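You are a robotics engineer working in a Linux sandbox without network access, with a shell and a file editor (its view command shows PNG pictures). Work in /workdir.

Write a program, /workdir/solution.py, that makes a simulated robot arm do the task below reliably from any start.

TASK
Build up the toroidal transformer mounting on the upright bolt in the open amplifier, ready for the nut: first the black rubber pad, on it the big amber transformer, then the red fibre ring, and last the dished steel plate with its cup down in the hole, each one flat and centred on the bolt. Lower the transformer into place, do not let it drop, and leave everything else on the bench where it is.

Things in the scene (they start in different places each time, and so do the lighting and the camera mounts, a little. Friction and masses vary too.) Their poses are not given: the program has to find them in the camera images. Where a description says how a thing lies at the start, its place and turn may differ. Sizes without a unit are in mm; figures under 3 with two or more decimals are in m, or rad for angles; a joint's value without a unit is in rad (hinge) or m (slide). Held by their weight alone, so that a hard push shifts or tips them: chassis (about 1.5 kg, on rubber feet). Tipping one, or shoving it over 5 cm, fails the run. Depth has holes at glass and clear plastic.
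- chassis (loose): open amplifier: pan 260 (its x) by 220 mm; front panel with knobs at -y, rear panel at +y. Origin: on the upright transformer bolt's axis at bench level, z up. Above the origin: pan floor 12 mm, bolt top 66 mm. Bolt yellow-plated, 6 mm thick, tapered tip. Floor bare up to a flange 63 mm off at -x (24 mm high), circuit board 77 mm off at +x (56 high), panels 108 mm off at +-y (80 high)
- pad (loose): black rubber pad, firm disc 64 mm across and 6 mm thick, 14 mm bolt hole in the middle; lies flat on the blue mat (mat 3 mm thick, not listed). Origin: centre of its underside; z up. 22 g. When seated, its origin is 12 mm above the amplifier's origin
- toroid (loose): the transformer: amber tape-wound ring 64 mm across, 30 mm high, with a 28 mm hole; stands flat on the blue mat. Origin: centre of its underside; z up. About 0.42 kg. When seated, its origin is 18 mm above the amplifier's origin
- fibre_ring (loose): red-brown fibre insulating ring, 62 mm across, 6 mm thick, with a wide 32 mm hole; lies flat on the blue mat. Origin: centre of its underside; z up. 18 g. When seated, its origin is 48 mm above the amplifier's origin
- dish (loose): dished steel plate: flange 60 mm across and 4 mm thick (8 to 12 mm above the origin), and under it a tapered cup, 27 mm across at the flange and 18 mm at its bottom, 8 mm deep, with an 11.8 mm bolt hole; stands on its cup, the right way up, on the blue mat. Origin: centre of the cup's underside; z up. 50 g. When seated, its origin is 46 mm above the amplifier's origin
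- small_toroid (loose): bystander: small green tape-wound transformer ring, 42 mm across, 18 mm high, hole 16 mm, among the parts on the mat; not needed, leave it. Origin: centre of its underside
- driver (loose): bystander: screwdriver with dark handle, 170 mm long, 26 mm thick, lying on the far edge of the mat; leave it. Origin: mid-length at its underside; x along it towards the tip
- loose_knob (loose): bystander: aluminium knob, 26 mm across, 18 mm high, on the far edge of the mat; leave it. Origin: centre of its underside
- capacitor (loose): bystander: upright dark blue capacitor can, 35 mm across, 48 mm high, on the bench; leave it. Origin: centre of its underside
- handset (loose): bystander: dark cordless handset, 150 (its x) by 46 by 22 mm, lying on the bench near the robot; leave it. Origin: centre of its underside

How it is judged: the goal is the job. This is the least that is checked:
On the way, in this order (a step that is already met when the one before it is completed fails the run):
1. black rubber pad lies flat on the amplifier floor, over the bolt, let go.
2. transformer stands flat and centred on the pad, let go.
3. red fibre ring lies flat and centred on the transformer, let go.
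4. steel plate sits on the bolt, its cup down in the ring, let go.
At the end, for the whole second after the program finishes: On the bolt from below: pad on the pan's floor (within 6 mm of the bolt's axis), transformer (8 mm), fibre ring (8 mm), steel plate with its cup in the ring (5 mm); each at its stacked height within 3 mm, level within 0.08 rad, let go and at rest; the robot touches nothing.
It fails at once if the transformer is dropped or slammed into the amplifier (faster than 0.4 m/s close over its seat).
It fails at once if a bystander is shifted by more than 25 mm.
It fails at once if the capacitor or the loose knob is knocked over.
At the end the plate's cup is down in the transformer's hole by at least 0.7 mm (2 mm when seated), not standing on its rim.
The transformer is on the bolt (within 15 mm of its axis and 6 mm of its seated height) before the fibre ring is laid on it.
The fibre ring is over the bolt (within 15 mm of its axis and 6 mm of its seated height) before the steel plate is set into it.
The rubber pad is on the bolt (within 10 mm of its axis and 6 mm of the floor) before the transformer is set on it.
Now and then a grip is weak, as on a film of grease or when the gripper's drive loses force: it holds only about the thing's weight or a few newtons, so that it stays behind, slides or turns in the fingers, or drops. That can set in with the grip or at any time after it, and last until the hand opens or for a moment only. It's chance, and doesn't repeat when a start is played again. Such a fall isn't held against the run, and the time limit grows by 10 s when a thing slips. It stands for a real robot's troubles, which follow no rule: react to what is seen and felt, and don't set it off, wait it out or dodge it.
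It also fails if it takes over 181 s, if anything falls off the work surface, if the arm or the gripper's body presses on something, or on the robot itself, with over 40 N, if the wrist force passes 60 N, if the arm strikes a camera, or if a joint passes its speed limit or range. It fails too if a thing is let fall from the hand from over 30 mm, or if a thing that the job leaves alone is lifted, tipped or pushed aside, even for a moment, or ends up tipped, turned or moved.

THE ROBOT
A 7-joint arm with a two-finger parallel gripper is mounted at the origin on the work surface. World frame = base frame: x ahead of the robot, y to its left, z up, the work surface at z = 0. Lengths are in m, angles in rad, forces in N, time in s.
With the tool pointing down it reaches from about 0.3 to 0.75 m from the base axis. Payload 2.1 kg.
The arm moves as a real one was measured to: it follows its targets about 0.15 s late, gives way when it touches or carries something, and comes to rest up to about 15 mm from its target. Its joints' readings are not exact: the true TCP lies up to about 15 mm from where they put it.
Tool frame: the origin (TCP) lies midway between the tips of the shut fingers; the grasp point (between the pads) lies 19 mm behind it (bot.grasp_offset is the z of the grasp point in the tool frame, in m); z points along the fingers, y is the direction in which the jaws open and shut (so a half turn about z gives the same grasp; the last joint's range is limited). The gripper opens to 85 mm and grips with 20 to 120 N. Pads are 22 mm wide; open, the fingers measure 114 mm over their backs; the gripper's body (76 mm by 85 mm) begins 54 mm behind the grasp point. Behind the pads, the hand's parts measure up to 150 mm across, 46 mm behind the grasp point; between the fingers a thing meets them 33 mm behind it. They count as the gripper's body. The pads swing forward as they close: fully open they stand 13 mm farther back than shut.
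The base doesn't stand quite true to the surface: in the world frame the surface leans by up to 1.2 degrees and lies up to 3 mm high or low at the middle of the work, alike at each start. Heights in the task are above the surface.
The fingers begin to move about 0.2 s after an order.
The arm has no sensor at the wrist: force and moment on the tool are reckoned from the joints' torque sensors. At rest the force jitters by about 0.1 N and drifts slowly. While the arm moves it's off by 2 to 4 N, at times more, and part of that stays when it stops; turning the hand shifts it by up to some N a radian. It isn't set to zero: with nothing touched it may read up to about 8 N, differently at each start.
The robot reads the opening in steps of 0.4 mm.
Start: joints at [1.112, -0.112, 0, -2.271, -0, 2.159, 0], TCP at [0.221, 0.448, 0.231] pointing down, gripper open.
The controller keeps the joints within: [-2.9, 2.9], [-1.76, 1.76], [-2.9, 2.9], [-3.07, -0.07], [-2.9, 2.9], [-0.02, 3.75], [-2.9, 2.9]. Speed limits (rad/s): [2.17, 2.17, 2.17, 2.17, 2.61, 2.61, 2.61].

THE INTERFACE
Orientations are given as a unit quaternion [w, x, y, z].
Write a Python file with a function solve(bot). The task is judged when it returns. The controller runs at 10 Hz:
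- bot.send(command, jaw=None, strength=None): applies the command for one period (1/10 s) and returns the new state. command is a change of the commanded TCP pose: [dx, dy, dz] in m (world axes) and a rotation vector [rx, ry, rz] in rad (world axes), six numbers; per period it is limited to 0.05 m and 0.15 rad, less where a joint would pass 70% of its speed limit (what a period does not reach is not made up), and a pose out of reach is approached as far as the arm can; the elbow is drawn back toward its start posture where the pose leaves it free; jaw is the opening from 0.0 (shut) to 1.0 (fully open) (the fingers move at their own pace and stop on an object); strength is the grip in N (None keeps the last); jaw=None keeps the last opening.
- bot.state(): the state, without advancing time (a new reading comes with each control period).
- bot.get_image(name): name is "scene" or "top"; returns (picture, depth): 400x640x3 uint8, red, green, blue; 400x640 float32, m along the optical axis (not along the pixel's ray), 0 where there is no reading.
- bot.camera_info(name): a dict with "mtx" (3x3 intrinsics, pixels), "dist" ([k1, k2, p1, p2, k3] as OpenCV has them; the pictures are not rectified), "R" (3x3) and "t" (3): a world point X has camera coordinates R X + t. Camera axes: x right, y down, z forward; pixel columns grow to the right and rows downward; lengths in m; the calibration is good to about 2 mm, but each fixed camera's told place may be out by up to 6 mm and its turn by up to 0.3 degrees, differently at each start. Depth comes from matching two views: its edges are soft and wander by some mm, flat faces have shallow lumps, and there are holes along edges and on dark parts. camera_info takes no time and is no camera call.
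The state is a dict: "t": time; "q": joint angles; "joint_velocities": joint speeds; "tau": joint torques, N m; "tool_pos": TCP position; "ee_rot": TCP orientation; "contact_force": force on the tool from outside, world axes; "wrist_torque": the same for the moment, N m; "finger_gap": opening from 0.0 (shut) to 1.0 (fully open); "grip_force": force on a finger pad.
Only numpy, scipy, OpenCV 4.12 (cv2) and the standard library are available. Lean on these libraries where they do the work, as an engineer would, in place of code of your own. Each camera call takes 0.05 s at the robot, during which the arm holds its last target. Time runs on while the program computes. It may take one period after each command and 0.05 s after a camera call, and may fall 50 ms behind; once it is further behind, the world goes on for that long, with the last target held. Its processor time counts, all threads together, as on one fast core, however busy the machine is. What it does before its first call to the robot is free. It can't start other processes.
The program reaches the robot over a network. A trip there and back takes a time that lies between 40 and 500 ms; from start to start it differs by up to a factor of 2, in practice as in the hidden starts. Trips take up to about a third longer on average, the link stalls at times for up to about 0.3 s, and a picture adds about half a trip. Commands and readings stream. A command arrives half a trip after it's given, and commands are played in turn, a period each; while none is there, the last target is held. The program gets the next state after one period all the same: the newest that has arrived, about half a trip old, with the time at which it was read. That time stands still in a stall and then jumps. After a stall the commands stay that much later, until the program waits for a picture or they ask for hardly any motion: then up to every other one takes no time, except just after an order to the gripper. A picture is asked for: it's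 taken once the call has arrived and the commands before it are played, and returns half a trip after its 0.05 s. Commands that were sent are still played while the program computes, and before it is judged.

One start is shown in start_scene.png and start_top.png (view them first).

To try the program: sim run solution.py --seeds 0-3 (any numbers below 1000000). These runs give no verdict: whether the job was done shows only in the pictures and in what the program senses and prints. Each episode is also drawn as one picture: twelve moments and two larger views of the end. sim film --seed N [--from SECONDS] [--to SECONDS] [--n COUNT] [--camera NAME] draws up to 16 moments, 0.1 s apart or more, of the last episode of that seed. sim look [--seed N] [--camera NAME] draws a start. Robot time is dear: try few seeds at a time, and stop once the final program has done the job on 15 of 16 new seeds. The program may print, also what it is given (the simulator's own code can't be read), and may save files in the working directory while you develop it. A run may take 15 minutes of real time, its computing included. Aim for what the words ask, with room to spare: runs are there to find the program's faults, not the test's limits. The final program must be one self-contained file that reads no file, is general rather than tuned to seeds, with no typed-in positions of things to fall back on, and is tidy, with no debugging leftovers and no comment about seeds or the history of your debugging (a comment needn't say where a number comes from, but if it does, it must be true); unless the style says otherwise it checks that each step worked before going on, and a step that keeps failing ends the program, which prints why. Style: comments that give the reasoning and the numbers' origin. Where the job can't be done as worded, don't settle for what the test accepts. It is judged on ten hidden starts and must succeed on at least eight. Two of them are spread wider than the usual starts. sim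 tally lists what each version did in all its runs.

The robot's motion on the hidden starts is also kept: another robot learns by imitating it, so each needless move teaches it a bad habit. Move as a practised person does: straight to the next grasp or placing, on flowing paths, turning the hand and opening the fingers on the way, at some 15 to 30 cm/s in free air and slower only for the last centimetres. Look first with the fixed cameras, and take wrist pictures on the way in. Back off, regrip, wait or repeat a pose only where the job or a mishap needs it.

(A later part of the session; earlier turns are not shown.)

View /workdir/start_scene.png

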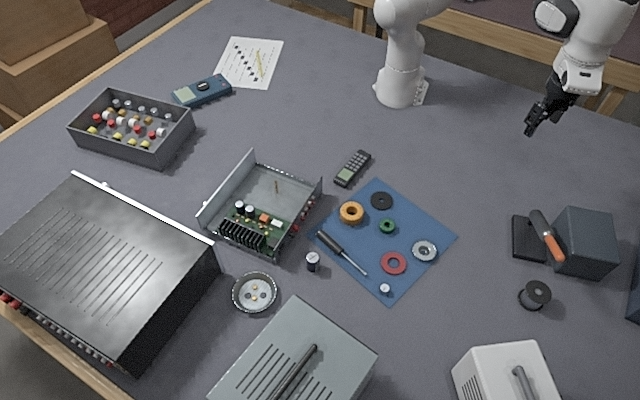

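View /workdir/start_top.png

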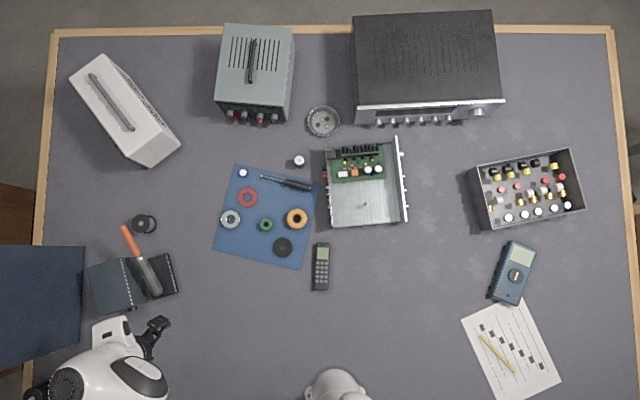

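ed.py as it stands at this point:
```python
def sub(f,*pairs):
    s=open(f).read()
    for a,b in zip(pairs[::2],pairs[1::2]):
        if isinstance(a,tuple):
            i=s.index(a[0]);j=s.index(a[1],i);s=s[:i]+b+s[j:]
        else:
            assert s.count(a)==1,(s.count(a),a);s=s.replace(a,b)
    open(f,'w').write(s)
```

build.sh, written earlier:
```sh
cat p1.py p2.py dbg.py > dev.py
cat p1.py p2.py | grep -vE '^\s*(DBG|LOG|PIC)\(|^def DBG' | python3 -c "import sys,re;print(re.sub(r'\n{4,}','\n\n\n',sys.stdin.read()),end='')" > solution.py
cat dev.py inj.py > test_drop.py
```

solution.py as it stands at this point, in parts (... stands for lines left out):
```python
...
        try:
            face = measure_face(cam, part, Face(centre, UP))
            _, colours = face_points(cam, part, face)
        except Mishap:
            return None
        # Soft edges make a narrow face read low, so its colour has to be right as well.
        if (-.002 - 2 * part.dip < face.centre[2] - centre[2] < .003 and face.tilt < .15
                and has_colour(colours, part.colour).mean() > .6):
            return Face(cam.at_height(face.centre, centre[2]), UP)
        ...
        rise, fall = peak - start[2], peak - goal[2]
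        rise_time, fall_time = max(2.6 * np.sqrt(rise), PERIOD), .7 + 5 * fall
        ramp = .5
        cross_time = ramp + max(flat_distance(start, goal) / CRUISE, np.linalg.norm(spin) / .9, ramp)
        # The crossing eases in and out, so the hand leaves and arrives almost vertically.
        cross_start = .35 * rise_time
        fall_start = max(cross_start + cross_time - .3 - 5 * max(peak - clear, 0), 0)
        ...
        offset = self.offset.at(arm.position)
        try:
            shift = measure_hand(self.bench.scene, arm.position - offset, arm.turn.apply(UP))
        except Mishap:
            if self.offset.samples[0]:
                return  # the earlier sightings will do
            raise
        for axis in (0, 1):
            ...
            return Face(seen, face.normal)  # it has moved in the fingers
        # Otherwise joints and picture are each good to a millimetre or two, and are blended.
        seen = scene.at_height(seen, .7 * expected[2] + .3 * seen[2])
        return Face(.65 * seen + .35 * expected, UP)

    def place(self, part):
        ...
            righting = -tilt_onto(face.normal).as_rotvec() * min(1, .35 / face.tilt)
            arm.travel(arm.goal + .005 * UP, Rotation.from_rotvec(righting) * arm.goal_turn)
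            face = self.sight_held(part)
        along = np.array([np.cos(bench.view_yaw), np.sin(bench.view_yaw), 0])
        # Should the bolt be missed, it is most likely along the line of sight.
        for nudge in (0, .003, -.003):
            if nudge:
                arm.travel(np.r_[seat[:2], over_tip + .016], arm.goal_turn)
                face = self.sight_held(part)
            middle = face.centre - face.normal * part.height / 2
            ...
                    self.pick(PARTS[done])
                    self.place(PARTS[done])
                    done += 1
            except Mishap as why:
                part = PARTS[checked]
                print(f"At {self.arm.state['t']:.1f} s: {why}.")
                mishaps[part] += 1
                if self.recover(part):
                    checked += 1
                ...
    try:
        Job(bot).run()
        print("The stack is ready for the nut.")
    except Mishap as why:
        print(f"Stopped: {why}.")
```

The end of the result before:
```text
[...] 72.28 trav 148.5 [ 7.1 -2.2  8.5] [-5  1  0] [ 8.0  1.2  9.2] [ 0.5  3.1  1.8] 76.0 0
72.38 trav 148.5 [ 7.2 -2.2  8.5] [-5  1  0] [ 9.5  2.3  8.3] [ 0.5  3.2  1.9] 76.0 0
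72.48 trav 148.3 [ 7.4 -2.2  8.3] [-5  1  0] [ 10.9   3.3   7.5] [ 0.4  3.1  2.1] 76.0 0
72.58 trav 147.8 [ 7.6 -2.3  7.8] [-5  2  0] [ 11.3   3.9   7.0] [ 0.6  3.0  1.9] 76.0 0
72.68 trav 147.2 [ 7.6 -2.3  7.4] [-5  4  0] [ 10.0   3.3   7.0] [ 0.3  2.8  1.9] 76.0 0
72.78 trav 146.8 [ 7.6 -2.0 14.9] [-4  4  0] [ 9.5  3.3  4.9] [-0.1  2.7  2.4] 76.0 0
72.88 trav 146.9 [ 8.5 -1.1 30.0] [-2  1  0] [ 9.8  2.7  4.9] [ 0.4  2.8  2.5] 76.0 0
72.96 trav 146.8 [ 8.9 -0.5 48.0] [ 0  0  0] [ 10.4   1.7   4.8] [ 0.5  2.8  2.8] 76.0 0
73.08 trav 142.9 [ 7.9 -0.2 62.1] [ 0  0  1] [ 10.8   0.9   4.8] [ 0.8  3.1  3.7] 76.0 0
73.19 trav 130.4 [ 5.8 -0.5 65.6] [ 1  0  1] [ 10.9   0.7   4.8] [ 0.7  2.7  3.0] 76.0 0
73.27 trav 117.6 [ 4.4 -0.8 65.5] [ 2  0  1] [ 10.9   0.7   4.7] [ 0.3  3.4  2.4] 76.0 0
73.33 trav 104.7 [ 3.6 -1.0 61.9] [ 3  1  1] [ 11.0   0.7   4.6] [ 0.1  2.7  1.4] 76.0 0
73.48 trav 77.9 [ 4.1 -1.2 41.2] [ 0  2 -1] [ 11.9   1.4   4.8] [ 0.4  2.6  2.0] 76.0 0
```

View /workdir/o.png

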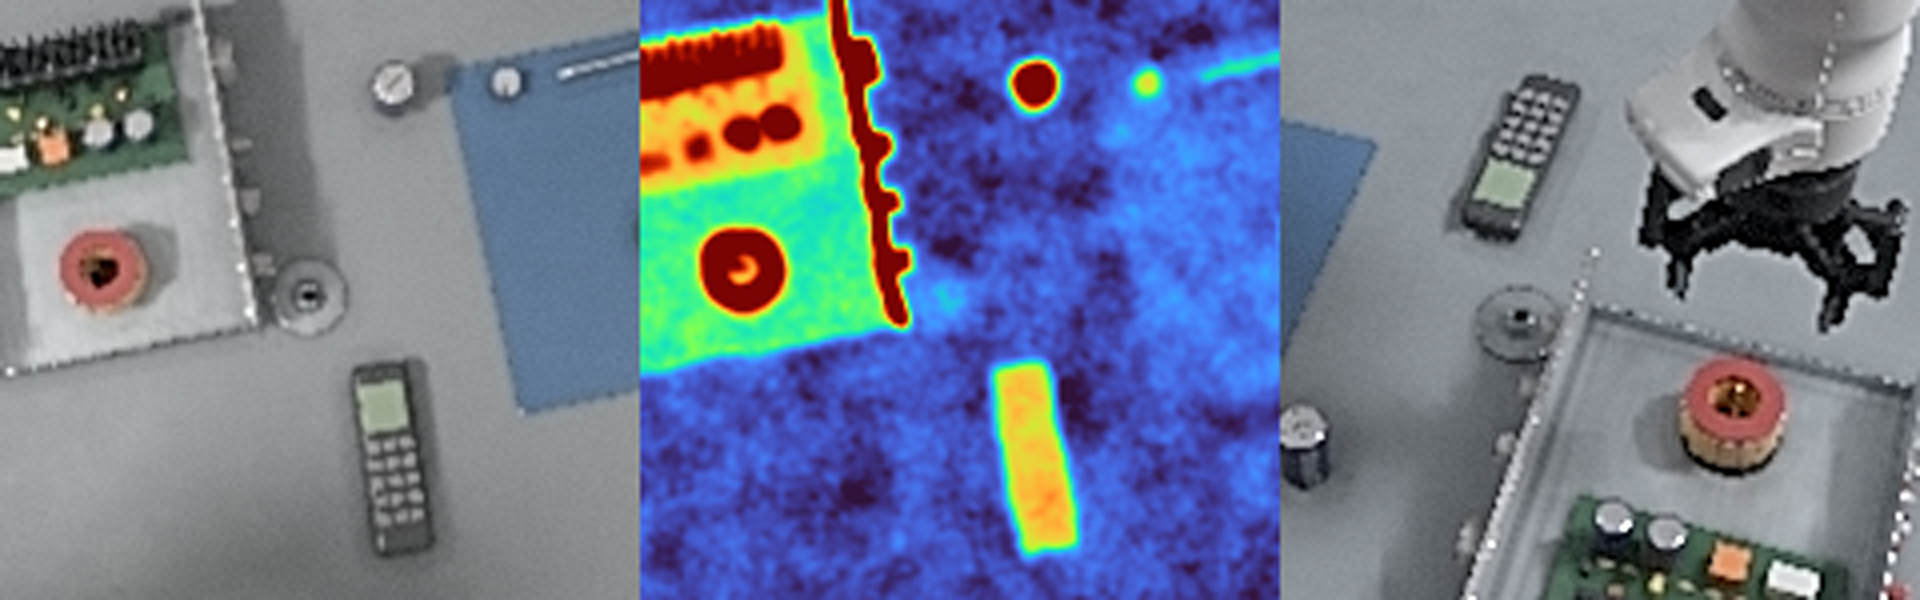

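```bash
cd /workdir; cat > e14.py <<'E'
from ed import sub
sub('p2.py',
'''        ramp = .5
        cross_time = ramp + max(flat_distance(start, goal) / CRUISE, np.linalg.norm(spin) / .9, ramp)''',
'''        steady = max(flat_distance(start, goal) / CRUISE, np.linalg.norm(spin) / .9)
        ramp = min(.25 + .5 * steady, .5)
        cross_time = ramp + max(steady, ramp)''',
'''        return Face(.65 * seen + .35 * expected, UP)''','''        trust = .5 if part.blunt else .65  # rounded edges are the hardest to place
        return Face(expected + trust * (seen - expected), UP)''',
'''            except Mishap:
                if retreat is self.home:
                    raise
''','''            except Mishap as why:
                if retreat is self.home:
                    raise Mishap(f"the {part.name} does not lie so that it can be picked up ({why})") from None
''',
'''        # Should the bolt be missed, it is most likely along the line of sight.
''','''        # Should the bolt be missed, it is most likely along the line of sight.
''',
'arm.travel(np.r_[seat[:2], over_tip + .016], arm.goal_turn)','arm.travel(np.r_[arm.goal[:2], hover], arm.goal_turn)',
'        along = np.array([np.cos(bench','        hover = arm.goal[2]\n        along = np.array([np.cos(bench')
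E
python3 e14.py; sh build.sh; sed -n 1,420p solution.py
```

```bash
cd /workdir; sed -n '421,$p' solution.py
```

```text
"""Stack pad, transformer, fibre ring and dished plate on the amplifier's bolt.

The holes leave as little as 2.9 mm round the bolt, while the joint readings may
be 15 mm out and each camera 6 mm or more. So the bolt, the parts and the hand
are all measured with the same camera, whose own error then cancels. That is the
oblique "scene" camera, which can see under the hand. The "top" camera tells
which thing is which. Heights are settled by touch.

Two frames are used. "Bench" is the scene camera's world, levelled so that the
surface is z = 0. "Arm" is the world as the calibrated joints have it. Near any
one place they differ by a shift, which is measured there. Units: m, rad, N, s.
"""
from collections import Counter, deque
from contextlib import suppress
from copy import copy
from dataclasses import dataclass

import cv2
import numpy as np
from scipy import ndimage
from scipy.optimize import least_squares, minimize
from scipy.spatial import KDTree
from scipy.spatial.transform import Rotation


@dataclass(frozen=True)
class Part:
    name: str
    colour: str
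    radius: float
    hole: float      # radius of the opening in the top face
    height: float    # underside to top face
    rim: float       # height of the outer wall, which the fingers hold
    seat: float      # underside above the bench when stacked
    weight: float
    grip: float
    dip: float       # how much too low the soft-edged depth reads the face in the hand
    blunt: float = 0.  # how far rounded edges lie inside the sharp corners


# Sizes and weights are the task's. The light parts are held by the very tips of
# the fingers, which a hard squeeze would splay, so their grip is gentle. The dips
# were measured against heights known by touch.
PAD = Part("rubber pad", "black", .032, .007, .006, .006, .012, .22, 30, .0005)
TOROID = Part("transformer", "amber", .032, .014, .030, .030, .018, 4.1, 60, .002, .001)
RING = Part("fibre ring", "red", .031, .016, .006, .006, .048, .18, 30, .0015)
DISH = Part("steel plate", "steel", .030, .0135, .012, .004, .046, .5, 30, .002)
PARTS = (PAD, TOROID, RING, DISH)

# From the task: heights above the bench, and the jaws' stroke.
MAT_TOP, PAN_FLOOR, BOLT_TOP, PANEL_TOP = .003, .012, .066, .080
STROKE = .085

UP = np.array([0., 0., 1.])


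class Mishap(Exception):
    """A step did not work; the message says why."""


def unit(v):
    return v / np.linalg.norm(v, axis=-1, keepdims=True)


def flat_distance(a, b):
    return np.linalg.norm(a[..., :2] - b[..., :2], axis=-1)


def circle(n):
    """n level unit vectors, evenly spread."""
    angles = np.linspace(0, 2 * np.pi, n, endpoint=False)
    return np.c_[np.cos(angles), np.sin(angles), np.zeros(n)]


def least(distances, enough):
    """The smallest distance, up to `enough`; two are passed over as possible noise."""
    return np.sort(np.r_[distances, [enough] * 3])[2]


def tilt_onto(normal):
    """The least rotation that takes the vertical onto `normal`."""
    return Rotation.from_quat([*np.cross(UP, normal), 1 + normal[2]])


# ---------------------------------------------------------------- cameras

@dataclass
class Face:
    """The top face of a part, in the bench frame."""
    centre: np.ndarray
    normal: np.ndarray

    @property
    def tilt(self):
        return np.arccos(min(self.normal[2], 1.))


class Camera:
    """A fixed camera, with its pose in the bench frame and its latest picture."""

    def __init__(self, bot, name):
        self.bot, self.name = bot, name
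        info = bot.camera_info(name)
        self.mtx, self.dist, self.R = (np.array(info[k], float) for k in ("mtx", "dist", "R"))
        self.origin = -np.array(info["t"], float) @ self.R
        pixels = np.dstack(np.meshgrid(np.arange(640.), np.arange(400.)))
        rays = cv2.undistortPoints(pixels.reshape(-1, 1, 2), self.mtx, self.dist)
        self.rays = np.dstack([rays.reshape(pixels.shape), np.ones(pixels.shape[:2])])
        self.rgb = self.xyz = None

    def look(self):
        picture, depth = self.bot.get_image(self.name)
        self.rgb = picture.astype(np.float32)
        depth = np.where(depth > 0, depth, np.nan)
        self.xyz = (self.rays * depth[..., None]) @ self.R + self.origin

    def move(self, rotation, old, new):
        """Correct the pose by `rotation` and the shift that takes `old` to `new`."""
        turn = rotation.as_matrix().T
        self.R = self.R @ turn
        self.origin = (self.origin - old) @ turn + new
        self.xyz = (self.xyz - old) @ turn + new

    def project(self, points):
        """Pixels of bench points, by OpenCV's lens model."""
        c = (points - self.origin) @ self.R.T
        x, y = c[..., 0] / c[..., 2], c[..., 1] / c[..., 2]
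        k1, k2, p1, p2, k3 = self.dist
        r2 = x * x + y * y
        gain = 1 + r2 * (k1 + r2 * (k2 + r2 * k3)) + 2 * (p1 * y + p2 * x)
        bent = np.stack([x * gain + p2 * r2, y * gain + p1 * r2], -1)
        return bent * self.mtx.diagonal()[:2] + self.mtx[:2, 2]

    def at_height(self, point, z):
        """Slide `point` along its line of sight to the height z."""
        ray = point - self.origin
        return self.origin + ray * ((z - self.origin[2]) / ray[..., 2])[..., None]

    def pixel_at_height(self, row, col, z):
        return self.at_height(self.origin + self.rays[row, col] @ self.R, z)

    def points_near(self, centre, radius):
        """Depth points and their colours in the picture patch round a ball."""
        col, row = self.project(centre).astype(int)
        n = int(1.3 * radius * self.mtx[0, 0] / ((centre - self.origin) @ self.R[2])) + 1
        patch = np.s_[max(row - n, 0):max(row + n, 0), max(col - n, 0):max(col + n, 0)]
        valid = np.isfinite(self.xyz[patch][..., 2])
        return self.xyz[patch][valid], self.rgb[patch][valid]

    def in_reach(self):
        """Mask of the pixels that show the bench ahead of the arm, as far as it reaches."""
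        reach = np.hypot(self.xyz[..., 0], self.xyz[..., 1])
        mask = (reach > .25) & (reach < .80) & (self.xyz[..., 0] > .15)
        return cv2.morphologyEx(mask.astype(np.uint8), cv2.MORPH_CLOSE, np.ones((9, 9))) > 0

    def heights(self):
        """Height per pixel, smoothed, with the small holes filled."""
        z = self.xyz[..., 2].astype(np.float32)
        weight = cv2.GaussianBlur(np.isfinite(z).astype(np.float32), (0, 0), 1)
        return cv2.GaussianBlur(np.nan_to_num(z), (0, 0), 1) / (weight + 1e-6)

    def level(self):
        """Fit a plane to the bare bench and make it z = 0."""
        bare = self.in_reach() & ~mat_outline(self)
        points = self.xyz[bare & (np.abs(self.xyz[..., 2]) < .03)][::3]
        middle = np.median(points, axis=0)
        design = np.c_[points[:, :2] - middle[:2], np.ones(len(points))]
        plane = np.array([0, 0, middle[2]])
        # The band narrows to twice the depth noise, measured as 2.2 mm.
        for band in (.010, .007, .005, .0045, .0045, .0045):
            near = np.abs(points[:, 2] - design @ plane) < band
            plane = np.linalg.lstsq(design[near], points[near, 2], rcond=None)[0]
        self.move(tilt_onto(unit(np.r_[-plane[:2], 1])).inv(),
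                  np.r_[middle[:2], plane[2]], np.r_[middle[:2], 0])


def sample(image, pixels):
    """Bilinear values of a one-channel image at (..., 2) pixel positions."""
    return ndimage.map_coordinates(image, [pixels[..., 1], pixels[..., 0]], order=1)


def has_colour(rgb, colour):
    """Mask of the pixels of a named colour; the bounds are wide, as the light varies."""
    hsv = cv2.cvtColor(rgb.reshape(1, -1, 3), cv2.COLOR_RGB2HSV).reshape(rgb.shape)
    hue, sat, value = np.moveaxis(hsv, -1, 0)
    if colour == "blue":
        return (hue > 190) & (hue < 235) & (sat > .24)
    # Glare adds white, which lowers the saturation but leaves the chroma.
    chroma = sat * value
    if colour == "amber":
        return (hue > 17) & (hue < 60) & (chroma > 25)
    red = ((hue > 325) | (hue < 14)) & (chroma > 18)
    if colour == "red":
        return red
    grey = (chroma < 14 + .08 * value) & ~red
    return grey & (value < 170 if colour == "black" else value > 60)


def mat_outline(cam):
    """Mask of the blue mat together with what lies on it."""
    blue = has_colour(cam.rgb, "blue") & cam.in_reach() & ~(cam.xyz[..., 2] > .025)
    blue = cv2.morphologyEx(blue.astype(np.uint8), cv2.MORPH_OPEN, np.ones((3, 3)))
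    outlines = cv2.findContours(blue, cv2.RETR_EXTERNAL, cv2.CHAIN_APPROX_SIMPLE)[0]
    mask = np.zeros_like(blue)
    if outlines:
        cv2.fillConvexPoly(mask, cv2.convexHull(max(outlines, key=cv2.contourArea)), 1)
    return mask > 0


def match_cameras(top, scene):
    """Shift and turn the top camera's world until its colour edges lie on the scene camera's."""
    z = top.heights()
    # Only what lies flat on the bench looks alike from both cameras.
    flat_above, flat_aslant = (cv2.erode((np.abs(h) < .007).astype(np.float32), np.ones((5, 5)))
                               for h in (z, scene.heights()))
    for blur in (4, 1.2):  # coarse first, as the cameras may differ by 25 mm
        above, aslant = (np.log(cv2.GaussianBlur(cam.rgb + 20, (0, 0), blur)
                                / cv2.GaussianBlur(cam.rgb + 20, (0, 0), 2 * blur)) for cam in (top, scene))
        rows, cols = np.nonzero(flat_above * np.linalg.norm(above, axis=2) > .02)
        rows, cols = (index[::len(index) // 3000 + 1] for index in (rows, cols))
        points = top.pixel_at_height(rows, cols, z[rows, cols])
        shared = sample(flat_aslant, scene.project(points)) > .9
        points, wanted = points[shared], above[rows, cols][shared]
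        middle = points.mean(axis=0)

        def motion(x):
            """For a shift x[:2] in mm and a turn x[2] in mrad."""
            return Rotation.from_rotvec(UP * x[2] / 1000), middle, middle + np.r_[x[:2] / 1000, 0]

        def misfit(x):
            turn, old, new = motion(x)
            pixels = scene.project(turn.apply(points - old) + new)
            return 50 * np.ravel([sample(aslant[..., k], pixels) - wanted[:, k] for k in range(3)])

        top.move(*motion(least_squares(misfit, np.zeros(3), loss="soft_l1", ftol=1e-5, max_nfev=20).x))


# ---------------------------------------------------------------- parts

def spot_part(top, part, region, low, high):
    """Roughly the centre of a part's top face, sought in a region and band of heights.

    Each pixel is tried as the centre. A direction votes for it if the part's
    colour lies just inside the rim, and another colour or lower ground just
    outside. Being raised all round breaks ties with flat look-alikes.
    """
    z = top.heights()
    coloured = has_colour(top.rgb, part.colour) & (z > low) & (z < high)
    scale = top.mtx[0, 0] / (top.origin[2] - .02)
    votes, score = np.zeros((2, *z.shape), np.float32)
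    ways = circle(16)[:, :2]
    for way in ways:
        (inside, z_in), (outside, z_out) = (
            [np.roll(image, np.rint(-way * r * scale).astype(int), (0, 1)) for image in (coloured, z)]
            for r in (part.radius - .008, part.radius + .008))
        raised = z_in - z_out > .5 * min(part.height, .012)
        votes += inside & (raised | ~outside)
        score += inside & raised
    score = cv2.GaussianBlur(score + votes, (0, 0), 1) * region
    row, col = np.unravel_index(score.argmax(), score.shape)
    if not region[row, col] or votes[row, col] < .6 * len(ways):
        raise Mishap(f"the {part.name} is nowhere to be seen")
    ring = ways * (part.radius - .009) * scale + (col, row)
    return top.pixel_at_height(row, col, np.median(sample(z, ring)))


def face_points(cam, part, face, jaw_axis=None):
    """Depth points and colours on a top face, clear of its soft edges and the fingers."""
    points, colours = cam.points_near(face.centre, part.radius)
    offsets = points - face.centre
    above = offsets @ face.normal
    # Choosing by where the ray meets the face keeps depth noise out of the choice.
    rays = unit(points - cam.origin)
    offsets = offsets - rays * (above / (rays @ face.normal))[:, None]
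    radius = np.linalg.norm(offsets, axis=1)
    within = (radius > part.hole + .004) & (radius < part.radius - .004)
    if jaw_axis is not None:
        within &= np.abs(offsets @ jaw_axis) < part.radius - .007
    good = within & (np.abs(above) < .007)
    if good.sum() < max(20, .5 * within.sum()):
        raise Mishap(f"the {cam.name} camera does not see the {part.name} where it should be")
    return points[good], colours[good]


def fit_plane(cam, part, face, jaw_axis=None):
    """Correct a face's range and tilt from the depth, keeping its line of sight."""
    points, _ = face_points(cam, part, face, jaw_axis)
    # Inverse range is linear in the ray's direction on a plane, and only range is noisy.
    rays = points - cam.origin
    ranges = np.linalg.norm(rays, axis=1)
    normal = -unit(np.linalg.lstsq(unit(rays), 1 / ranges, rcond=None)[0])
    # The depth's lumps feign small tilts on so small a face.
    if normal[2] > np.cos(.13):
        normal = UP
    sight = face.centre - cam.origin
    return Face(cam.origin + sight * np.mean(rays @ normal) / (sight @ normal), normal)


def fit_outline(cam, part, face, jaw_axis=None):
    """Slide a face in its plane until the part's outline lies on the picture's edges."""
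    axes = tilt_onto(face.normal).as_matrix().T[:2]
    ways = circle(48)[:, :2] @ axes
    if jaw_axis is not None:
        ways = ways[np.abs(ways @ jaw_axis) < .88]
    sight = cam.origin - face.centre
    slant = ways @ sight / (face.normal @ sight)  # positive on the camera's side
    outer, inner = part.radius - part.blunt, part.hole + part.blunt
    # Circles as (radius, depth under the face, visible stretch). An edge that is
    # rounded, or black on black, shows only where the surface turns out of sight.
    crisp = part in (RING, DISH)
    circles = [(outer, part.blunt, (slant < .1) | crisp),
               (inner, part.blunt, (slant > -.1) | crisp)]
    # The transformer's foot is clear only in the air: the pad's edge can pass for it.
    if part is not TOROID or jaw_axis is not None:
        circles.append((outer, part.rim - part.blunt, slant > .1))
    if part in (PAD, RING):
        circles.append((inner, part.rim, slant < -.4))
    outline = np.vstack([face.centre + r * ways[seen] - down * face.normal for r, down, seen in circles])
    lengths = np.concatenate([np.full(seen.sum(), r) for r, _, seen in circles])
    ways = np.vstack([ways[seen] for _, _, seen in circles])
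    across = .6 * unit(cam.project(outline + .001 * ways) - cam.project(outline))
    # Stretches hidden by something nearer, such as the hand, get no say.
    ranges = np.nan_to_num((cam.xyz - cam.origin) @ cam.R[2], nan=9.)
    nearest = sample(cv2.erode(ranges, np.ones((3, 3))), cam.project(outline))
    lengths = lengths * (nearest > (outline - cam.origin) @ cam.R[2] - .02)
    shift = np.zeros(3)
    for step in (.001, .0002):
        shifts = shift + np.mgrid[-5:6, -5:6].reshape(2, -1).T * step @ axes
        pixels = cam.project(outline + shifts[:, None])
        edge = np.linalg.norm([sample(plane, pixels + across) - sample(plane, pixels - across)
                               for plane in np.moveaxis(cam.rgb, -1, 0)], axis=0)
        # The root keeps a few glints from outweighing the rest of the outline.
        shift = shifts[np.argmax(np.sqrt(edge + 5) @ lengths)]
    return Face(face.centre + shift, face.normal)


def measure_face(cam, part, face, jaw_axis=None):
    """Refine a rough face: the line of sight from the edges, the range from the depth."""
    for _ in range(2):
        face = fit_outline(cam, part, fit_plane(cam, part, face, jaw_axis), jaw_axis)
    return fit_plane(cam, part, face, jaw_axis)


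def measure_held(cam, part, expected, jaw_axis):
    """The face of the part in the hand, which may have slid or swung between the pads.

    The jaws centre it along their axis. The other three freedoms are searched for
    the pose that puts most depth points on its face and outer wall.
    """
    points, _ = cam.points_near(expected, .055)
    side = unit(np.cross(jaw_axis, UP))
    x, y, z = np.float32(np.array([side, jaw_axis, UP]) @ (points - expected).T)
    near = (np.abs(x) < .05) & (np.abs(y) < part.radius - .006) & (np.abs(z + .008) < .035)
    x, y, z = x[near], y[near], z[near]
    slides = np.float32(np.mgrid[-.012:.0121:.003, -.024:.0101:.002].reshape(2, -1))
    dx, dz = x - slides[0, :, None], z - slides[1, :, None]
    best, face = 40, None
    for swing in np.arange(-.75, .76, .15, dtype=np.float32):
        cos, sin = np.cos(swing), np.sin(swing)
        radius, above = np.hypot(cos * dx - sin * dz, y), sin * dx + cos * dz
        on_face = (np.abs(above) < .003) & (radius < part.radius) & (radius > part.hole)
        on_wall = (np.abs(radius - part.radius + .002) < .003) & (above < 0) & (above > -part.rim)
        # Other things being equal, it has stayed as it was gripped.
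        support = (on_face | on_wall).sum(axis=1) * (1 - .2 * abs(swing) - 8 * np.hypot(*slides))
        if support.max() > best:
            best = support.max()
            face = Face(expected + slides[:, support.argmax()] @ (side, UP), cos * UP + sin * side)
    if face is None:
        raise Mishap(f"the {part.name} is not in the hand")
    return measure_face(cam, part, face, jaw_axis)


# ---------------------------------------------------------------- bolt and hand

BOLT_MIDDLE = (PAN_FLOOR + BOLT_TOP) / 2


def spot_bolt(top, scene):
    """Roughly the bolt's middle: a thin upright thing, to both cameras, amid bare pan floor.

    Its colour is no safe guide, since glare on the floor can bleach it.
    """
    floor = (np.abs(top.heights() - PAN_FLOOR) < .005) & top.in_reach()
    # 29 pixels are about 90 mm; the floor is bare for 63 mm or more round the bolt.
    rows, cols = np.nonzero(cv2.blur(floor.astype(np.float32), (29, 29)) > .88)
    if not len(rows):
        raise Mishap("the amplifier's floor is nowhere to be seen")
    places = top.pixel_at_height(rows, cols, BOLT_MIDDLE)
    rods = places[:, None] + np.outer(np.linspace(-.022, .022, 7), UP)
    score, standing = 1., []
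    for cam in (top, scene):
        # A median filter wipes out thin things and keeps edges.
        thin = np.linalg.norm(cam.rgb - cv2.medianBlur(cam.rgb.astype(np.uint8), 7), axis=2)
        score = score * np.sqrt(sample(cv2.GaussianBlur(thin, (0, 0), .8), cam.project(rods))).mean(axis=1)
        standing.append(cam.xyz[np.abs(cam.xyz[..., 2] - BOLT_MIDDLE - .005) < .022])
    # There must also be depth points standing clear of the floor.
    support = KDTree(np.vstack(standing)[:, :2]).query_ball_point(places[:, :2], .009, return_length=True)
    best = np.argmax(score * np.minimum(support + 1, 8))
    if support[best] < 3:
        raise Mishap("the bolt is nowhere to be seen")
    return places[best]


def fit_bolt(cam, rough):
    """The bolt's middle to a fraction of a pixel, by fitting a blurred upright rod.

    Brightness and yellowness are fitted together, each weighted by how well a rod
    explains it. The pictures' colour is more blurred than their brightness.
    """
    rod = rough + np.outer(np.linspace(PAN_FLOOR, BOLT_TOP, 27) - BOLT_MIDDLE, UP)
    middle = np.rint(cam.project(rough)).astype(int)
    pixels = middle + np.mgrid[-15:16, -15:16].reshape(2, -1).T
    pixels = pixels[np.linalg.norm(pixels[:, None] - cam.project(rod), axis=2).min(axis=1) < 4.5]
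    rgb = cam.rgb[pixels[:, 1], pixels[:, 0]]
    channels = ((rgb.mean(axis=1), .6), (rgb @ (.5, .5, -1), 1.4))

    def misfit(shift):
        gaps = np.sum((pixels[:, None] - cam.project(rod + np.r_[shift, 0])) ** 2, axis=2)
        total = 0.
        for values, blur in channels:
```

```text
            design = np.c_[np.exp(-gaps / (2 * blur ** 2)).sum(axis=1), pixels - middle, np.ones(len(pixels))]
            total += np.log(np.var(design @ np.linalg.lstsq(design, values, rcond=None)[0] - values) + .1)
        return total

    fit = minimize(misfit, np.zeros(2), method="Nelder-Mead",
                   options=dict(initial_simplex=[[0, 0], [.002, 0], [0, .002]], xatol=1e-4, fatol=1e-2))
    return rough + np.r_[fit.x, 0]


def measure_hand(cam, tcp, axis):
    """The level shift from `tcp` to where the camera sees the TCP.

    Two stretches of the hand are round about the tool's axis: the gripper's base
    and the neck of the wrist. Their heights and radii were read off depth pictures.
    """
    points, _ = cam.points_near(tcp - .2 * axis, .09)
    local = tilt_onto(-axis).inv().apply(points - tcp)
    base, neck = np.abs(local[:, 2] - .150) < .010, np.abs(local[:, 2] - .243) < .014
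    keep = (base | neck) & (np.hypot(local[:, 0], local[:, 1]) < .075)
    local, radius = local[keep], np.where(base, .0375, .0412)[keep]
    if len(local) < 120:
        raise Mishap("the scene camera does not see the hand")

    def gaps(shift):
        """In mm, for a shift in mm."""
        return 1000 * (flat_distance(local, shift / 1000) - radius)

    shift = least_squares(gaps, np.zeros(2), loss="soft_l1").x
    shift = least_squares(gaps, shift, loss="arctan", f_scale=3).x
    if np.sum(np.abs(gaps(shift)) < 4) < 120:
        raise Mishap("the scene camera does not make out the hand")
    return shift / 1000


class Bench:
    """What the cameras know of the bench: the bolt and the loose parts."""

    def __init__(self, bot):
        self.top, self.scene = Camera(bot, "top"), Camera(bot, "scene")
        for cam in (self.top, self.scene):
            cam.look()
            cam.level()
        match_cameras(self.top, self.scene)
        self.faces = {}    # where each part was last seen
        self.vacated = []  # places emptied since the top picture was taken
        self.find_parts()
        self.match_parts()
        self.first_heights = self.top.heights()
        rough = spot_bolt(self.top, self.scene)
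        above, aslant = fit_bolt(self.top, rough), fit_bolt(self.scene, rough)
        if flat_distance(above, aslant) > .012:
            raise Mishap("the two cameras do not agree on where the bolt is")
        # Across its view the scene camera is sharp; along it the top camera has more say.
        along = unit((self.scene.origin - aslant) * (1, 1, 0))
        self.bolt = aslant + .6 * along * ((above - aslant) @ along)
        # With the hand turned so, that camera looks through between the fingers.
        self.view_yaw = np.arctan2(along[1], along[0])

    def find_parts(self):
        """Find the parts on the mat, the most distinct first."""
        # Glare may hide some of the mat's blue, so its outline is widened by about 0.13 m.
        region = cv2.dilate(mat_outline(self.top).astype(np.uint8), np.ones((81, 81))) > 0
        for part in (TOROID, RING, PAD, DISH):
            z = MAT_TOP + part.height
            rough = spot_part(self.top, part, region, .75 * z - .0015, z + .0035)
            self.faces[part] = fit_outline(self.top, part, Face(self.top.at_height(rough, z), UP))
            region &= ~(flat_distance(self.top.xyz, rough) < .045)

    def match_parts(self):
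        """Finish matching the cameras on the thin parts, whose heights are known exactly."""
        shifts = []
        for part in (PAD, RING, DISH):
            above = self.faces[part].centre
            with suppress(Mishap):  # hidden from the scene camera: the others will do
                aslant = measure_face(self.scene, part, self.faces[part]).centre
                shifts.append(self.scene.at_height(aslant, above[2]) - above)
        if shifts:
            shift = np.median(shifts, axis=0)
            self.top.move(Rotation.identity(), 0, shift)
            for face in self.faces.values():
                face.centre += shift

    def find_again(self, part):
        """Find a part in the top camera's latest picture after a mishap."""
        top = self.top
        # It is near where it last lay, or else where something new has turned up.
        z = top.heights()
        risen = cv2.blur((z - self.first_heights > .003).astype(np.float32), (17, 17)) > .3
        places = top.pixel_at_height(*np.indices(z.shape), z)
        region = (risen & top.in_reach()) | (flat_distance(places, self.faces[part].centre) < .04)
        face = measure_face(top, part, Face(spot_part(top, part, region, .003, BOLT_TOP + .04), UP))
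        # What it lies on gives its height better than its own narrow face does.
        around = np.abs(flat_distance(places, face.centre) - part.radius - .014) < .006
        ground = part.seat if flat_distance(face.centre, self.bolt) < .015 else np.median(z[around])
        if part is DISH and ground < .016 and face.centre[2] - ground < .006:
            raise Mishap("the steel plate lies upside down")
        if abs(face.centre[2] - ground - part.height) < .004:
            face = Face(top.at_height(face.centre, ground + part.height), UP)
        self.faces[part], self.vacated = face, []

    def see_at(self, cam, part, centre):
        """The part's face, if the latest picture shows it lying flat at about `centre`."""
        try:
            face = measure_face(cam, part, Face(centre, UP))
            _, colours = face_points(cam, part, face)
        except Mishap:
            return None
        # Soft edges make a narrow face read low, so its colour has to be right as well.
        if (-.002 - 2 * part.dip < face.centre[2] - centre[2] < .003 and face.tilt < .15
                and has_colour(colours, part.colour).mean() > .6):
            return Face(cam.at_height(face.centre, centre[2]), UP)
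        return None

    def is_seated(self, cam, part):
        """Whether the latest picture shows the part flat, centred and at its stacked height."""
        face = self.see_at(cam, part, np.r_[self.bolt[:2], part.seat + part.height])
        if face is None:
            return False
        self.faces[part] = face
        # The cup's 18 mm bottom misses the transformer's 28 mm hole if they are 5 mm apart.
        if part is DISH and flat_distance(face.centre, self.faces[TOROID].centre) > .005:
            return False
        return flat_distance(face.centre, self.bolt) < (.0045 if part is TOROID else .006)

    def target(self, part):
        """Where a part's axis belongs: on the bolt, leaning to the transformer if it rests on that."""
        if part in (PAD, TOROID):
            return self.bolt[:2]
        return self.bolt[:2] + .4 * (self.faces[TOROID].centre - self.bolt)[:2]

    def neighbours(self, part):
        """Points on whatever stands near a loose part or over it, from the centre of its face."""
        top, centre = self.top, self.faces[part].centre
        z = top.heights()
        rows, cols = np.nonzero((z > centre[2] - part.height + .0045) & (z < PANEL_TOP + .04))
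        things = top.pixel_at_height(rows, cols, z[rows, cols])
        # The part's own edge is smeared outward, the more the higher it is.
        away = np.minimum(flat_distance(things, centre), flat_distance(top.at_height(things, centre[2]), centre))
        own = away < part.radius + .002 + .22 * part.height
        # Within its outline, only what is both higher and of another colour is not the part.
        colours = top.rgb[rows, cols]
        if own.any():
            alike = np.linalg.norm(colours - np.median(colours[own], axis=0), axis=1) < 35
            own &= alike | (away < part.hole + .005) | ((things - centre) @ self.faces[part].normal < .003)
        things = things[~own & (away < .12)]
        for gone in self.vacated:
            things = things[flat_distance(top.at_height(things, gone[2]), gone) > .04]
        # The thin parts hardly show in the depth, so their known rims are added.
        rims = [self.faces[other].centre + other.radius * circle(48) for other in (PAD, RING)
                if PARTS.index(other) > PARTS.index(part)]
        return np.vstack([things, *rims]) - centre

    def plan_grasp(self, part, gap):
        """The hand's yaw for gripping a part, and how to slide the part before lifting it."""
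        face, things = self.faces[part], self.neighbours(part)
        # Half sizes of the hand, across and along the jaws: fingers low down, linkage higher up.
        half = np.where(things[:, 2:] + part.height < .04, (.012, gap / 2 + .015), (.020, .075))

        def hand_room(yaw, slide, enough):
            outside = np.abs((things - slide) @ Rotation.from_rotvec(yaw * UP).as_matrix())[:, :2] - half
            return least(np.linalg.norm(np.maximum(outside, 0), axis=1) + np.minimum(outside.max(axis=1), 0), enough)

        def yaw_merit(yaw):
            """Room first, then little turning; a leaning part is taken across its level diameter."""
            askew = abs(face.normal @ (-np.sin(yaw), np.cos(yaw), 0))
            return hand_room(yaw, 0, .012) - .002 * abs(yaw - self.view_yaw) - .05 * askew

        yaws = self.view_yaw + np.arange(-1.6, 1.61, .1)
        # The last joint stands at about bearing - yaw and must stay within 2.9.
        yaw = max(yaws[np.abs(np.arctan2(face.centre[1], face.centre[0]) - yaws) < 2.5], key=yaw_merit)

        # A thin part can lie partly under the screwdriver's shaft, and would lift it.
        over = things[:, 2] > .003
        if part not in (PAD, RING) or face.centre[2] > .012 or face.tilt \
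                or least(flat_distance(things[over], UP), 1) > part.radius + .004:
            return yaw, np.zeros(3)

        def slide_merit(slide):
            """Get out from under it by the shortest way that pushes nothing else."""
            room = flat_distance(things, slide) - part.radius
            return (least(room[over], .008) + least(room[~over], .004) + hand_room(yaw, slide, .004)
                    - .1 * np.linalg.norm(slide))

        return yaw, max((length * way for length in np.arange(.004, .035, .003) for way in circle(16)), key=slide_merit)


# ---------------------------------------------------------------- arm

# Modified Denavit-Hartenberg rows (a, d, twist in quarter turns) of the Franka arm,
# and flange to TCP; together they reproduce the reported pose from the joint angles.
LINKS = ((0, .333, 0), (0, 0, -1), (0, .316, 1), (.0825, 0, 1), (-.0825, .384, -1), (0, 0, 1), (.088, .107, 1))
TOOL_LENGTH = .1734

# True minus reported joint angles, and the turn that levels the bench. Both were
# fitted to camera sightings and touches of the hand, and were alike at each start.
JOINT_OFFSETS = np.array([.0049, .0075, 0, -.0049, .020, -.0036, 0])
BASE_LEAN = np.array([.0043, -.0051, 0])
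BASE_HEIGHT = -.0035

# The arm behaves as springs, at the joints and at the flange, pulling against dry
# friction in the joints. Friction (N m) and the hand's uncompensated weight were
# fitted to a logged run with these stiffnesses.
JOINT_STIFFNESS = np.diag([40, 30, 50, 25, 35, 25, 10])
FLANGE_STIFFNESS = np.diag([400, 400, 400, 15, 15, 15])
FRICTION = np.array([.48, .85, .48, .62, .6, 1.05, .45])
HAND_WEIGHT = 1.5

PERIOD = .1
CRUISE = .28       # level speed in free air
CREEP = .018       # speed of meeting a surface
TOUCH_FORCE = 3.0  # above the 1 N or so by which the force wanders in a slow descent
ERROR_CAP = np.array([.003, .003, .003, .015, .015, .015])  # keeps the feedback from winding up


def jacobians(q):
    """Jacobians of the flange and of the TCP."""
    turn, place, axes, origins = np.eye(3), np.zeros(3), [], []
    for (a, d, twist), angle in zip(LINKS, q):
        place = place + a * turn[:, 0]
        turn = turn @ Rotation.from_euler("XZ", [twist * np.pi / 2, angle]).as_matrix()
        place = place + d * turn[:, 2]
        axes.append(turn[:, 2])
        origins.append(place)
    return [np.hstack([np.cross(axes, point - origins), axes]).T
            for point in (place, place + TOOL_LENGTH * turn[:, 2])]


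def pointing_down(yaw):
    return Rotation.from_euler("xz", [np.pi, yaw])


def tip_setback(gap):
    """How far behind the TCP the fingertips stand: the pads swing on 57 mm links."""
    return .057 - np.sqrt(.057 ** 2 - (gap / 2 - .005) ** 2)


def ease(u):
    u = np.clip(u, 0, 1)
    return u * u * (3 - 2 * u)


def land(u):
    """Like ease, with a long soft end, so that the springy arm arrives without ringing."""
    u = np.clip(u, 0, 1)
    return 1 - (1 - u) ** 4 * (1 + 4 * u)


def cruise(t, duration, ramp):
    """Share of a path covered at time t: ease in over `ramp`, hold the speed, ease out."""
    def area(t):
        u = np.clip(t / ramp, 0, 1)
        return ramp * (u ** 3 - u ** 4 / 2) + np.maximum(t - ramp, 0)
    return (area(t) - area(t - duration + ramp)) / (duration - ramp)


class Arm:
    """Makes the TCP follow a wanted pose, in spite of friction and sag."""

    def __init__(self, bot):
        self.bot = bot
        self.read(bot.state())
        self.goal, self.goal_turn = self.position, self.turn
        self.load = 0.
        self.held = self.taken_at = None
        self.jaw = self.grip = None
        self.drag = np.zeros(7)  # share of each joint's friction pushed against, -1 to 1
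        self.trim = np.zeros(6)  # integrated error that this model leaves
        # At the start the arm hangs 1.5 mm below its target.
        self.sent = self.goal - self.misreading[:3] + .0015 * UP
        self.sent_turn = Rotation.from_rotvec(-self.misreading[3:]) * self.turn
        # A command shows in the readings some four periods later (link and arm lag).
        self.read_at = self.state["t"]
        self.recent = deque([(self.goal, self.goal_turn)] * 5, maxlen=5)

    def read(self, state):
        """Take in a state, with the pose corrected by the calibration."""
        self.state, self.gap = state, state["finger_gap"] * STROKE
        self.jacobians = _, tcp = jacobians(state["q"])
        self.speed = np.linalg.norm(tcp[:3] @ state["joint_velocities"])
        told = np.array(state["tool_pos"])
        self.misreading = tcp @ JOINT_OFFSETS + np.r_[np.cross(BASE_LEAN, told) + BASE_HEIGHT * UP, BASE_LEAN]
        self.position = told + self.misreading[:3]
        self.turn = Rotation.from_rotvec(self.misreading[3:]) * Rotation.from_quat(np.roll(state["ee_rot"], -1))

    def step(self, goal=None, turn=None, free=True):
        """Spend one period heading for a pose. Errors are worked off only when `free` of contact."""
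        goal = self.goal if goal is None else np.array(goal)
        turn = self.goal_turn if turn is None else turn
        flange, tcp = self.jacobians
        motion = np.r_[goal - self.goal, (turn * self.goal_turn.inv()).as_rotvec()]

        # Lag is not error: only what lies beyond all the recent goals counts.
        errors = [np.r_[p - self.position, (r * self.turn.inv()).as_rotvec()] for p, r in self.recent]
        fresh, self.read_at = self.state["t"] > self.read_at, self.state["t"]
< truncated lines 295-340 >
...place = start + share * (goal - start)
            place[2] = start[2] + rise * ease(t / rise_time) - fall * land((t - fall_start) / fall_time)
            if gap is not None and share > .2:
                self.jaw = gap / STROKE
            self.step(place, Rotation.from_rotvec(share * spin) * start_turn)

    def look(self, cam):
        """Take a picture as soon as the arm is slow enough for it to match the readings."""
        for _ in range(8):
            if self.speed < .04 and np.linalg.norm(self.position - self.goal) < .01:
                break
            self.step()
        cam.look()
        self.read(self.bot.state())

    def descend(self, xy, gate, tolerance, due, lowest):
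        """Go down over `xy` until something is touched (True) or `lowest` is reached (False).

        The height `gate` is passed only once the TCP is within `tolerance` of xy.
        The speed falls to a creep by the height `due`, where contact is expected.
        """
        start = self.goal
        slide_time = .2 + flat_distance(start, xy) / .04
        forces = deque([self.state["contact_force"][2]], maxlen=10)
        z, speed, lined_up, arrived = start[2], 0., False, 0
        for t in np.arange(PERIOD, 15, PERIOD):
            # The tolerance widens with time, so friction cannot hold the job up for long.
            lined_up |= flat_distance(self.position, xy) < tolerance * max(1, t + .3)
            speed = min(speed + .02, .06, max(3 * (z - due), CREEP))
            if not lined_up:
                speed = min(speed, max(2.5 * (z - gate), 0))
            z = max(z - speed * PERIOD, lowest)
            self.step(np.r_[start[:2] + ease(t / slide_time) * (xy[:2] - start[:2]), z])
            force, height = self.state["contact_force"][2], self.position[2]
            # A touch well before it is due has to be plainer to be believed.
            needed = TOUCH_FORCE if height < due + .008 else 1.7 * TOUCH_FORCE
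            if force - np.median(forces) > needed and self.speed < .6 * max(speed, CREEP):
                return True
            forces.append(force)
            arrived += z <= lowest
            if arrived and (height < lowest + .004 or arrived > 10):
                return height > lowest + .008
        raise Mishap("the arm does not get to where it is sent")


# ---------------------------------------------------------------- the job

SPARE_GAP = .016  # the jaws open this much wider than a part: 8 mm of room each side


class Offset:
    """Arm frame minus bench frame, per axis, learnt as the job goes on.

    A Gaussian process, about 12 mm in size and changing by about 1.5 mm in 100 mm:
    loose enough to take up the joints' whole error should their calibration be off.
    """

    def __init__(self):
        self.samples = [[], [], []]

    def note(self, place, axis, value):
        self.samples[axis].append((*place[:2], value))

    def at(self, place):
        def covariance(a, b):
            return .012 ** 2 * np.exp(-flat_distance(a, b) ** 2 / (2 * .8 ** 2))

        offset = np.zeros(3)
        for axis, noise in enumerate((.001, .001, .0004)):
            if self.samples[axis]:
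                known = np.array(self.samples[axis])
                among = covariance(known[:, None], known) + noise ** 2 * np.eye(len(known))
                offset[axis] = covariance(known, place) @ np.linalg.solve(among, known[:, 2])
        return offset


class Job:
    CARRY = PANEL_TOP + .03  # height of the TCP on the way between mat and bolt
    TRIES = 4

    def __init__(self, bot):
        self.bench = Bench(bot)
        self.arm = Arm(bot)
        self.offset = Offset()
        self.home = self.arm.position
        self.grasp_turn = self.slide = None
        self.underside = self.forward = 0.  # the held part's origin from the TCP: up, and along tool x

    def to_arm(self, place, z):
        return np.r_[place[:2], z] + self.offset.at(place)

    def travel(self, place, z, turn, gap=None):
        self.arm.travel(self.to_arm(place, z), turn, self.to_arm(self.bench.bolt, self.CARRY)[2], gap)

    def sight_hand(self):
        """Take a scene picture and note where it shows the hand."""
        arm = self.arm
        arm.look(self.bench.scene)
        offset = self.offset.at(arm.position)
        try:
            shift = measure_hand(self.bench.scene, arm.position - offset, arm.turn.apply(UP))
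        except Mishap:
            if self.offset.samples[0]:
                return  # the earlier sightings will do
            raise
        for axis in (0, 1):
            self.offset.note(arm.position, axis, offset[axis] - shift[axis])

    def approach(self, part):
        """Bring the open hand over a part and see where it really is."""
        centre, gap = self.bench.faces[part].centre, 2 * part.radius + SPARE_GAP
        # Until the first touch the hand's height may be 18 mm out.
        margin = .012 if self.offset.samples[2] else .025
        yaw, self.slide = self.bench.plan_grasp(part, gap)
        self.grasp_turn = pointing_down(yaw)
        self.travel(centre, max(centre[2] + margin, .032), self.grasp_turn, gap)
        self.sight_hand()

    def pick(self, part):
        """Grip a part by its rim, and note where it sits in the hand."""
        arm, face = self.arm, self.bench.faces[part]
        ground = face.centre[2] - part.height
        wide, shut = tip_setback(arm.gap), tip_setback(2 * part.radius)
        base = self.to_arm(face.centre, ground)
        doubt = .003 if self.offset.samples[2] else .012
        gate = base[2] + part.height - wide + doubt + .003
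        if part in (PAD, RING) and ground < .02 and not face.tilt:
            # Only 6 mm to hold: feel for the ground, then rise as the closing pads swing down.
            if not arm.descend(base, gate, .0025, base[2] - wide + doubt / 2, base[2] - wide - .03):
                raise Mishap(f"found no ground beside the {part.name}")
            touch = arm.position[2]
            if touch + wide - base[2] > 2 * doubt + .002:
                raise Mishap(f"a finger came down on something beside the {part.name}")
            base[2] = touch + wide
            self.offset.note(face.centre, 2, base[2] - ground)
            level = base[2] - shut - .001
            arm.step(np.r_[base[:2], touch + .001], free=False)
        else:
            # The transformer is held deep, so it can slide a long way and stay in the hand.
            # The tips reach just under the plate's flange, as they will meet the ring below it.
            # Taking a part from the stack, they must not reach down to the part beneath.
            tips = {TOROID: .008, DISH: .006 if ground < .02 else .009}.get(part, .002) - .01 * face.tilt
            # The arm will settle about as far below its goal as it has just now.
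            level = base[2] + tips - shut + np.clip(.8 * (arm.goal[2] - arm.position[2]), 0, .004)
            if arm.descend(base, gate, .0025, level, level) and arm.position[2] > level + part.rim / 2:
                raise Mishap(f"a finger came down on something beside the {part.name}")
        arm.jaw, arm.grip = 0., part.grip
        for _ in range(20):
            before, read_at = arm.gap, arm.state["t"]
            arm.step(np.r_[base[:2], level], free=False)
            stopped = arm.state["t"] > read_at and before - arm.gap < .001
            if arm.gap < 2 * part.radius + .003 and (stopped or arm.state["grip_force"] > .8 * part.grip):
                break
        if abs(arm.gap - 2 * part.radius) > .01:
            raise Mishap(f"the fingers did not close on the {part.name}")
        arm.held, arm.load, arm.taken_at = part, part.weight, base
        self.underside = base[2] - arm.position[2]
        # The closing jaws centre it along their axis, but not across.
        self.forward = (base - arm.position) @ arm.turn.apply([1, 0, 0])
        if self.slide.any():
            arm.travel(np.r_[base[:2], arm.position[2]] + self.slide, arm.goal_turn)

    def sight_held(self, part):
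        """Take a scene picture and measure the face of the part in the hand."""
        arm, scene = self.arm, self.bench.scene
        self.sight_hand()
        expected = (arm.position - self.offset.at(arm.position)
                    + arm.turn.apply([self.forward, 0, -self.underside - part.height]))
        face = measure_held(scene, part, expected, arm.turn.apply([0, 1, 0]))
        seen = scene.at_height(face.centre, face.centre[2] + part.dip)
        if face.tilt or abs(seen[2] - expected[2]) > .0035 or flat_distance(seen, expected) > .007:
            return Face(seen, face.normal)  # it has moved in the fingers
        # Otherwise joints and picture are each good to a millimetre or two, and are blended.
        seen = scene.at_height(seen, .7 * expected[2] + .3 * seen[2])
        trust = .5 if part.blunt else .65  # rounded edges are the hardest to place
        return Face(expected + trust * (seen - expected), UP)

    def place(self, part):
        """Carry the held part over the bolt, line it up by sight, lower it and let go."""
        arm, bench = self.arm, self.bench
        self.travel(bench.bolt, BOLT_TOP + .016 - self.underside, pointing_down(bench.view_yaw))
        bench.vacated.append(bench.faces[part].centre)
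        face = self.sight_held(part)
        if face.tilt > .2:
            # It sits askew in the fingers: level it as far as the amplifier's walls allow.
            righting = -tilt_onto(face.normal).as_rotvec() * min(1, .35 / face.tilt)
            arm.travel(arm.goal + .005 * UP, Rotation.from_rotvec(righting) * arm.goal_turn)
            face = self.sight_held(part)
        hover = arm.goal[2]
        along = np.array([np.cos(bench.view_yaw), np.sin(bench.view_yaw), 0])
        # Should the bolt be missed, it is most likely along the line of sight.
        for nudge in (0, .003, -.003):
            if nudge:
                arm.travel(np.r_[arm.goal[:2], hover], arm.goal_turn)
                face = self.sight_held(part)
            middle = face.centre - face.normal * part.height / 2
            seat = arm.position + np.r_[bench.target(part), part.seat + part.height / 2] - middle + nudge * along
            over_tip = seat[2] + BOLT_TOP - part.seat
            tolerance = .0013 if part in (PAD, DISH) else .004  # narrow holes and wide ones
            touched = arm.descend(seat, over_tip + .004, tolerance, seat[2] + .002, seat[2] - .015)
            short = arm.position[2] - seat[2]
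            # Fingertips or a leaning rim may land first; the bolt's tip stops it 20 mm short or more.
            if short < .012:
                break
        else:
            raise Mishap(f"the {part.name} does not go over the bolt")
        pan_offset = arm.position[2] + self.underside - part.seat
        if part is PAD and touched and abs(short) < .003 and abs(pan_offset - self.offset.at(seat)[2]) < .008:
            self.offset.note(bench.bolt, 2, pan_offset)
        self.let_go(part)

    def let_go(self, part):
        """Stop pressing and open just enough to leave the part alone on the way up."""
        arm = self.arm
        arm.held, arm.load = None, 0.
        rest = np.r_[arm.goal[:2], arm.position[2]]
        arm.step(rest, free=False)
        arm.jaw = (2 * part.radius + SPARE_GAP) / STROKE
        for _ in range(12):
            arm.step(rest, free=False)
            if arm.gap > 2 * part.radius + .002:
                break

    def rise(self):
        """Go straight up, far enough for the scene camera to see under the hand."""
        if self.arm.goal[2] < self.CARRY + .02:
            self.arm.travel(np.r_[self.arm.goal[:2], self.CARRY + .03], self.arm.goal_turn)

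    def seated(self, part):
        """Check the stack in the last scene picture, and failing that from the top."""
        if self.bench.is_seated(self.bench.scene, part):
            return True
        top = copy(self.bench.top)  # the picture without the arm in it is kept for planning grasps
        self.arm.look(top)
        return self.bench.is_seated(top, part)

    def recover(self, part):
        """Empty the hand and find out where the part is now. True if it is in its seat."""
        arm, bench = self.arm, self.bench
        last = bench.faces[part].centre
        if arm.held:
            with suppress(Mishap):  # if it slips on the way back, the hand is empty as well
                rest = self.to_arm(last, last[2] - part.height - self.underside)
                if flat_distance(arm.goal, rest) > .05:
                    self.travel(last, last[2] + .035, self.grasp_turn)
                arm.descend(rest, rest[2] + .02, .004, rest[2] + .01, rest[2] - .015)
                self.let_go(part)
        arm.jaw = (2 * part.radius + SPARE_GAP) / STROKE
        self.rise()
        arm.look(bench.scene)
        if bench.is_seated(bench.scene, part):
            return True
        face = bench.see_at(bench.scene, part, last)
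        if face is not None and flat_distance(face.centre, last) < .008:
            bench.faces[part] = face
            return False
        # Look from above: first with the hand drawn in, then with the arm right out of the way.
        for retreat in (.3 * unit(arm.goal * (1, 1, 0)) + .2 * UP, self.home):
            arm.travel(retreat, pointing_down(bench.view_yaw))
            arm.look(bench.top)
            if bench.is_seated(bench.top, part):
                return True
            try:
                bench.find_again(part)
                return False
            except Mishap as why:
                if retreat is self.home:
                    raise Mishap(f"the {part.name} does not lie so that it can be picked up ({why})") from None

    def run(self):
        """Stack the parts. Each placing is checked in the picture taken before the next grasp."""
        done, checked, mishaps = 0, 0, Counter()
        while checked < len(PARTS):
            try:
                if done < len(PARTS):
                    self.approach(PARTS[done])
                else:
                    self.rise()
                    self.arm.look(self.bench.scene)
                if checked < done and not self.seated(PARTS[checked]):
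                    raise Mishap(f"the {PARTS[checked].name} is not seen in its seat")
                checked = done
                if done < len(PARTS):
                    self.pick(PARTS[done])
                    self.place(PARTS[done])
                    done += 1
            except Mishap as why:
                part = PARTS[checked]
                print(f"At {self.arm.state['t']:.1f} s: {why}.")
                mishaps[part] += 1
                if self.recover(part):
                    checked += 1
                elif mishaps[part] >= self.TRIES:
                    raise Mishap(f"{why}, at the last of {self.TRIES} tries") from None
                done = checked


def solve(bot):
    try:
        Job(bot).run()
        print("The stack is ready for the nut.")
    except Mishap as why:
        print(f"Stopped: {why}.")
```

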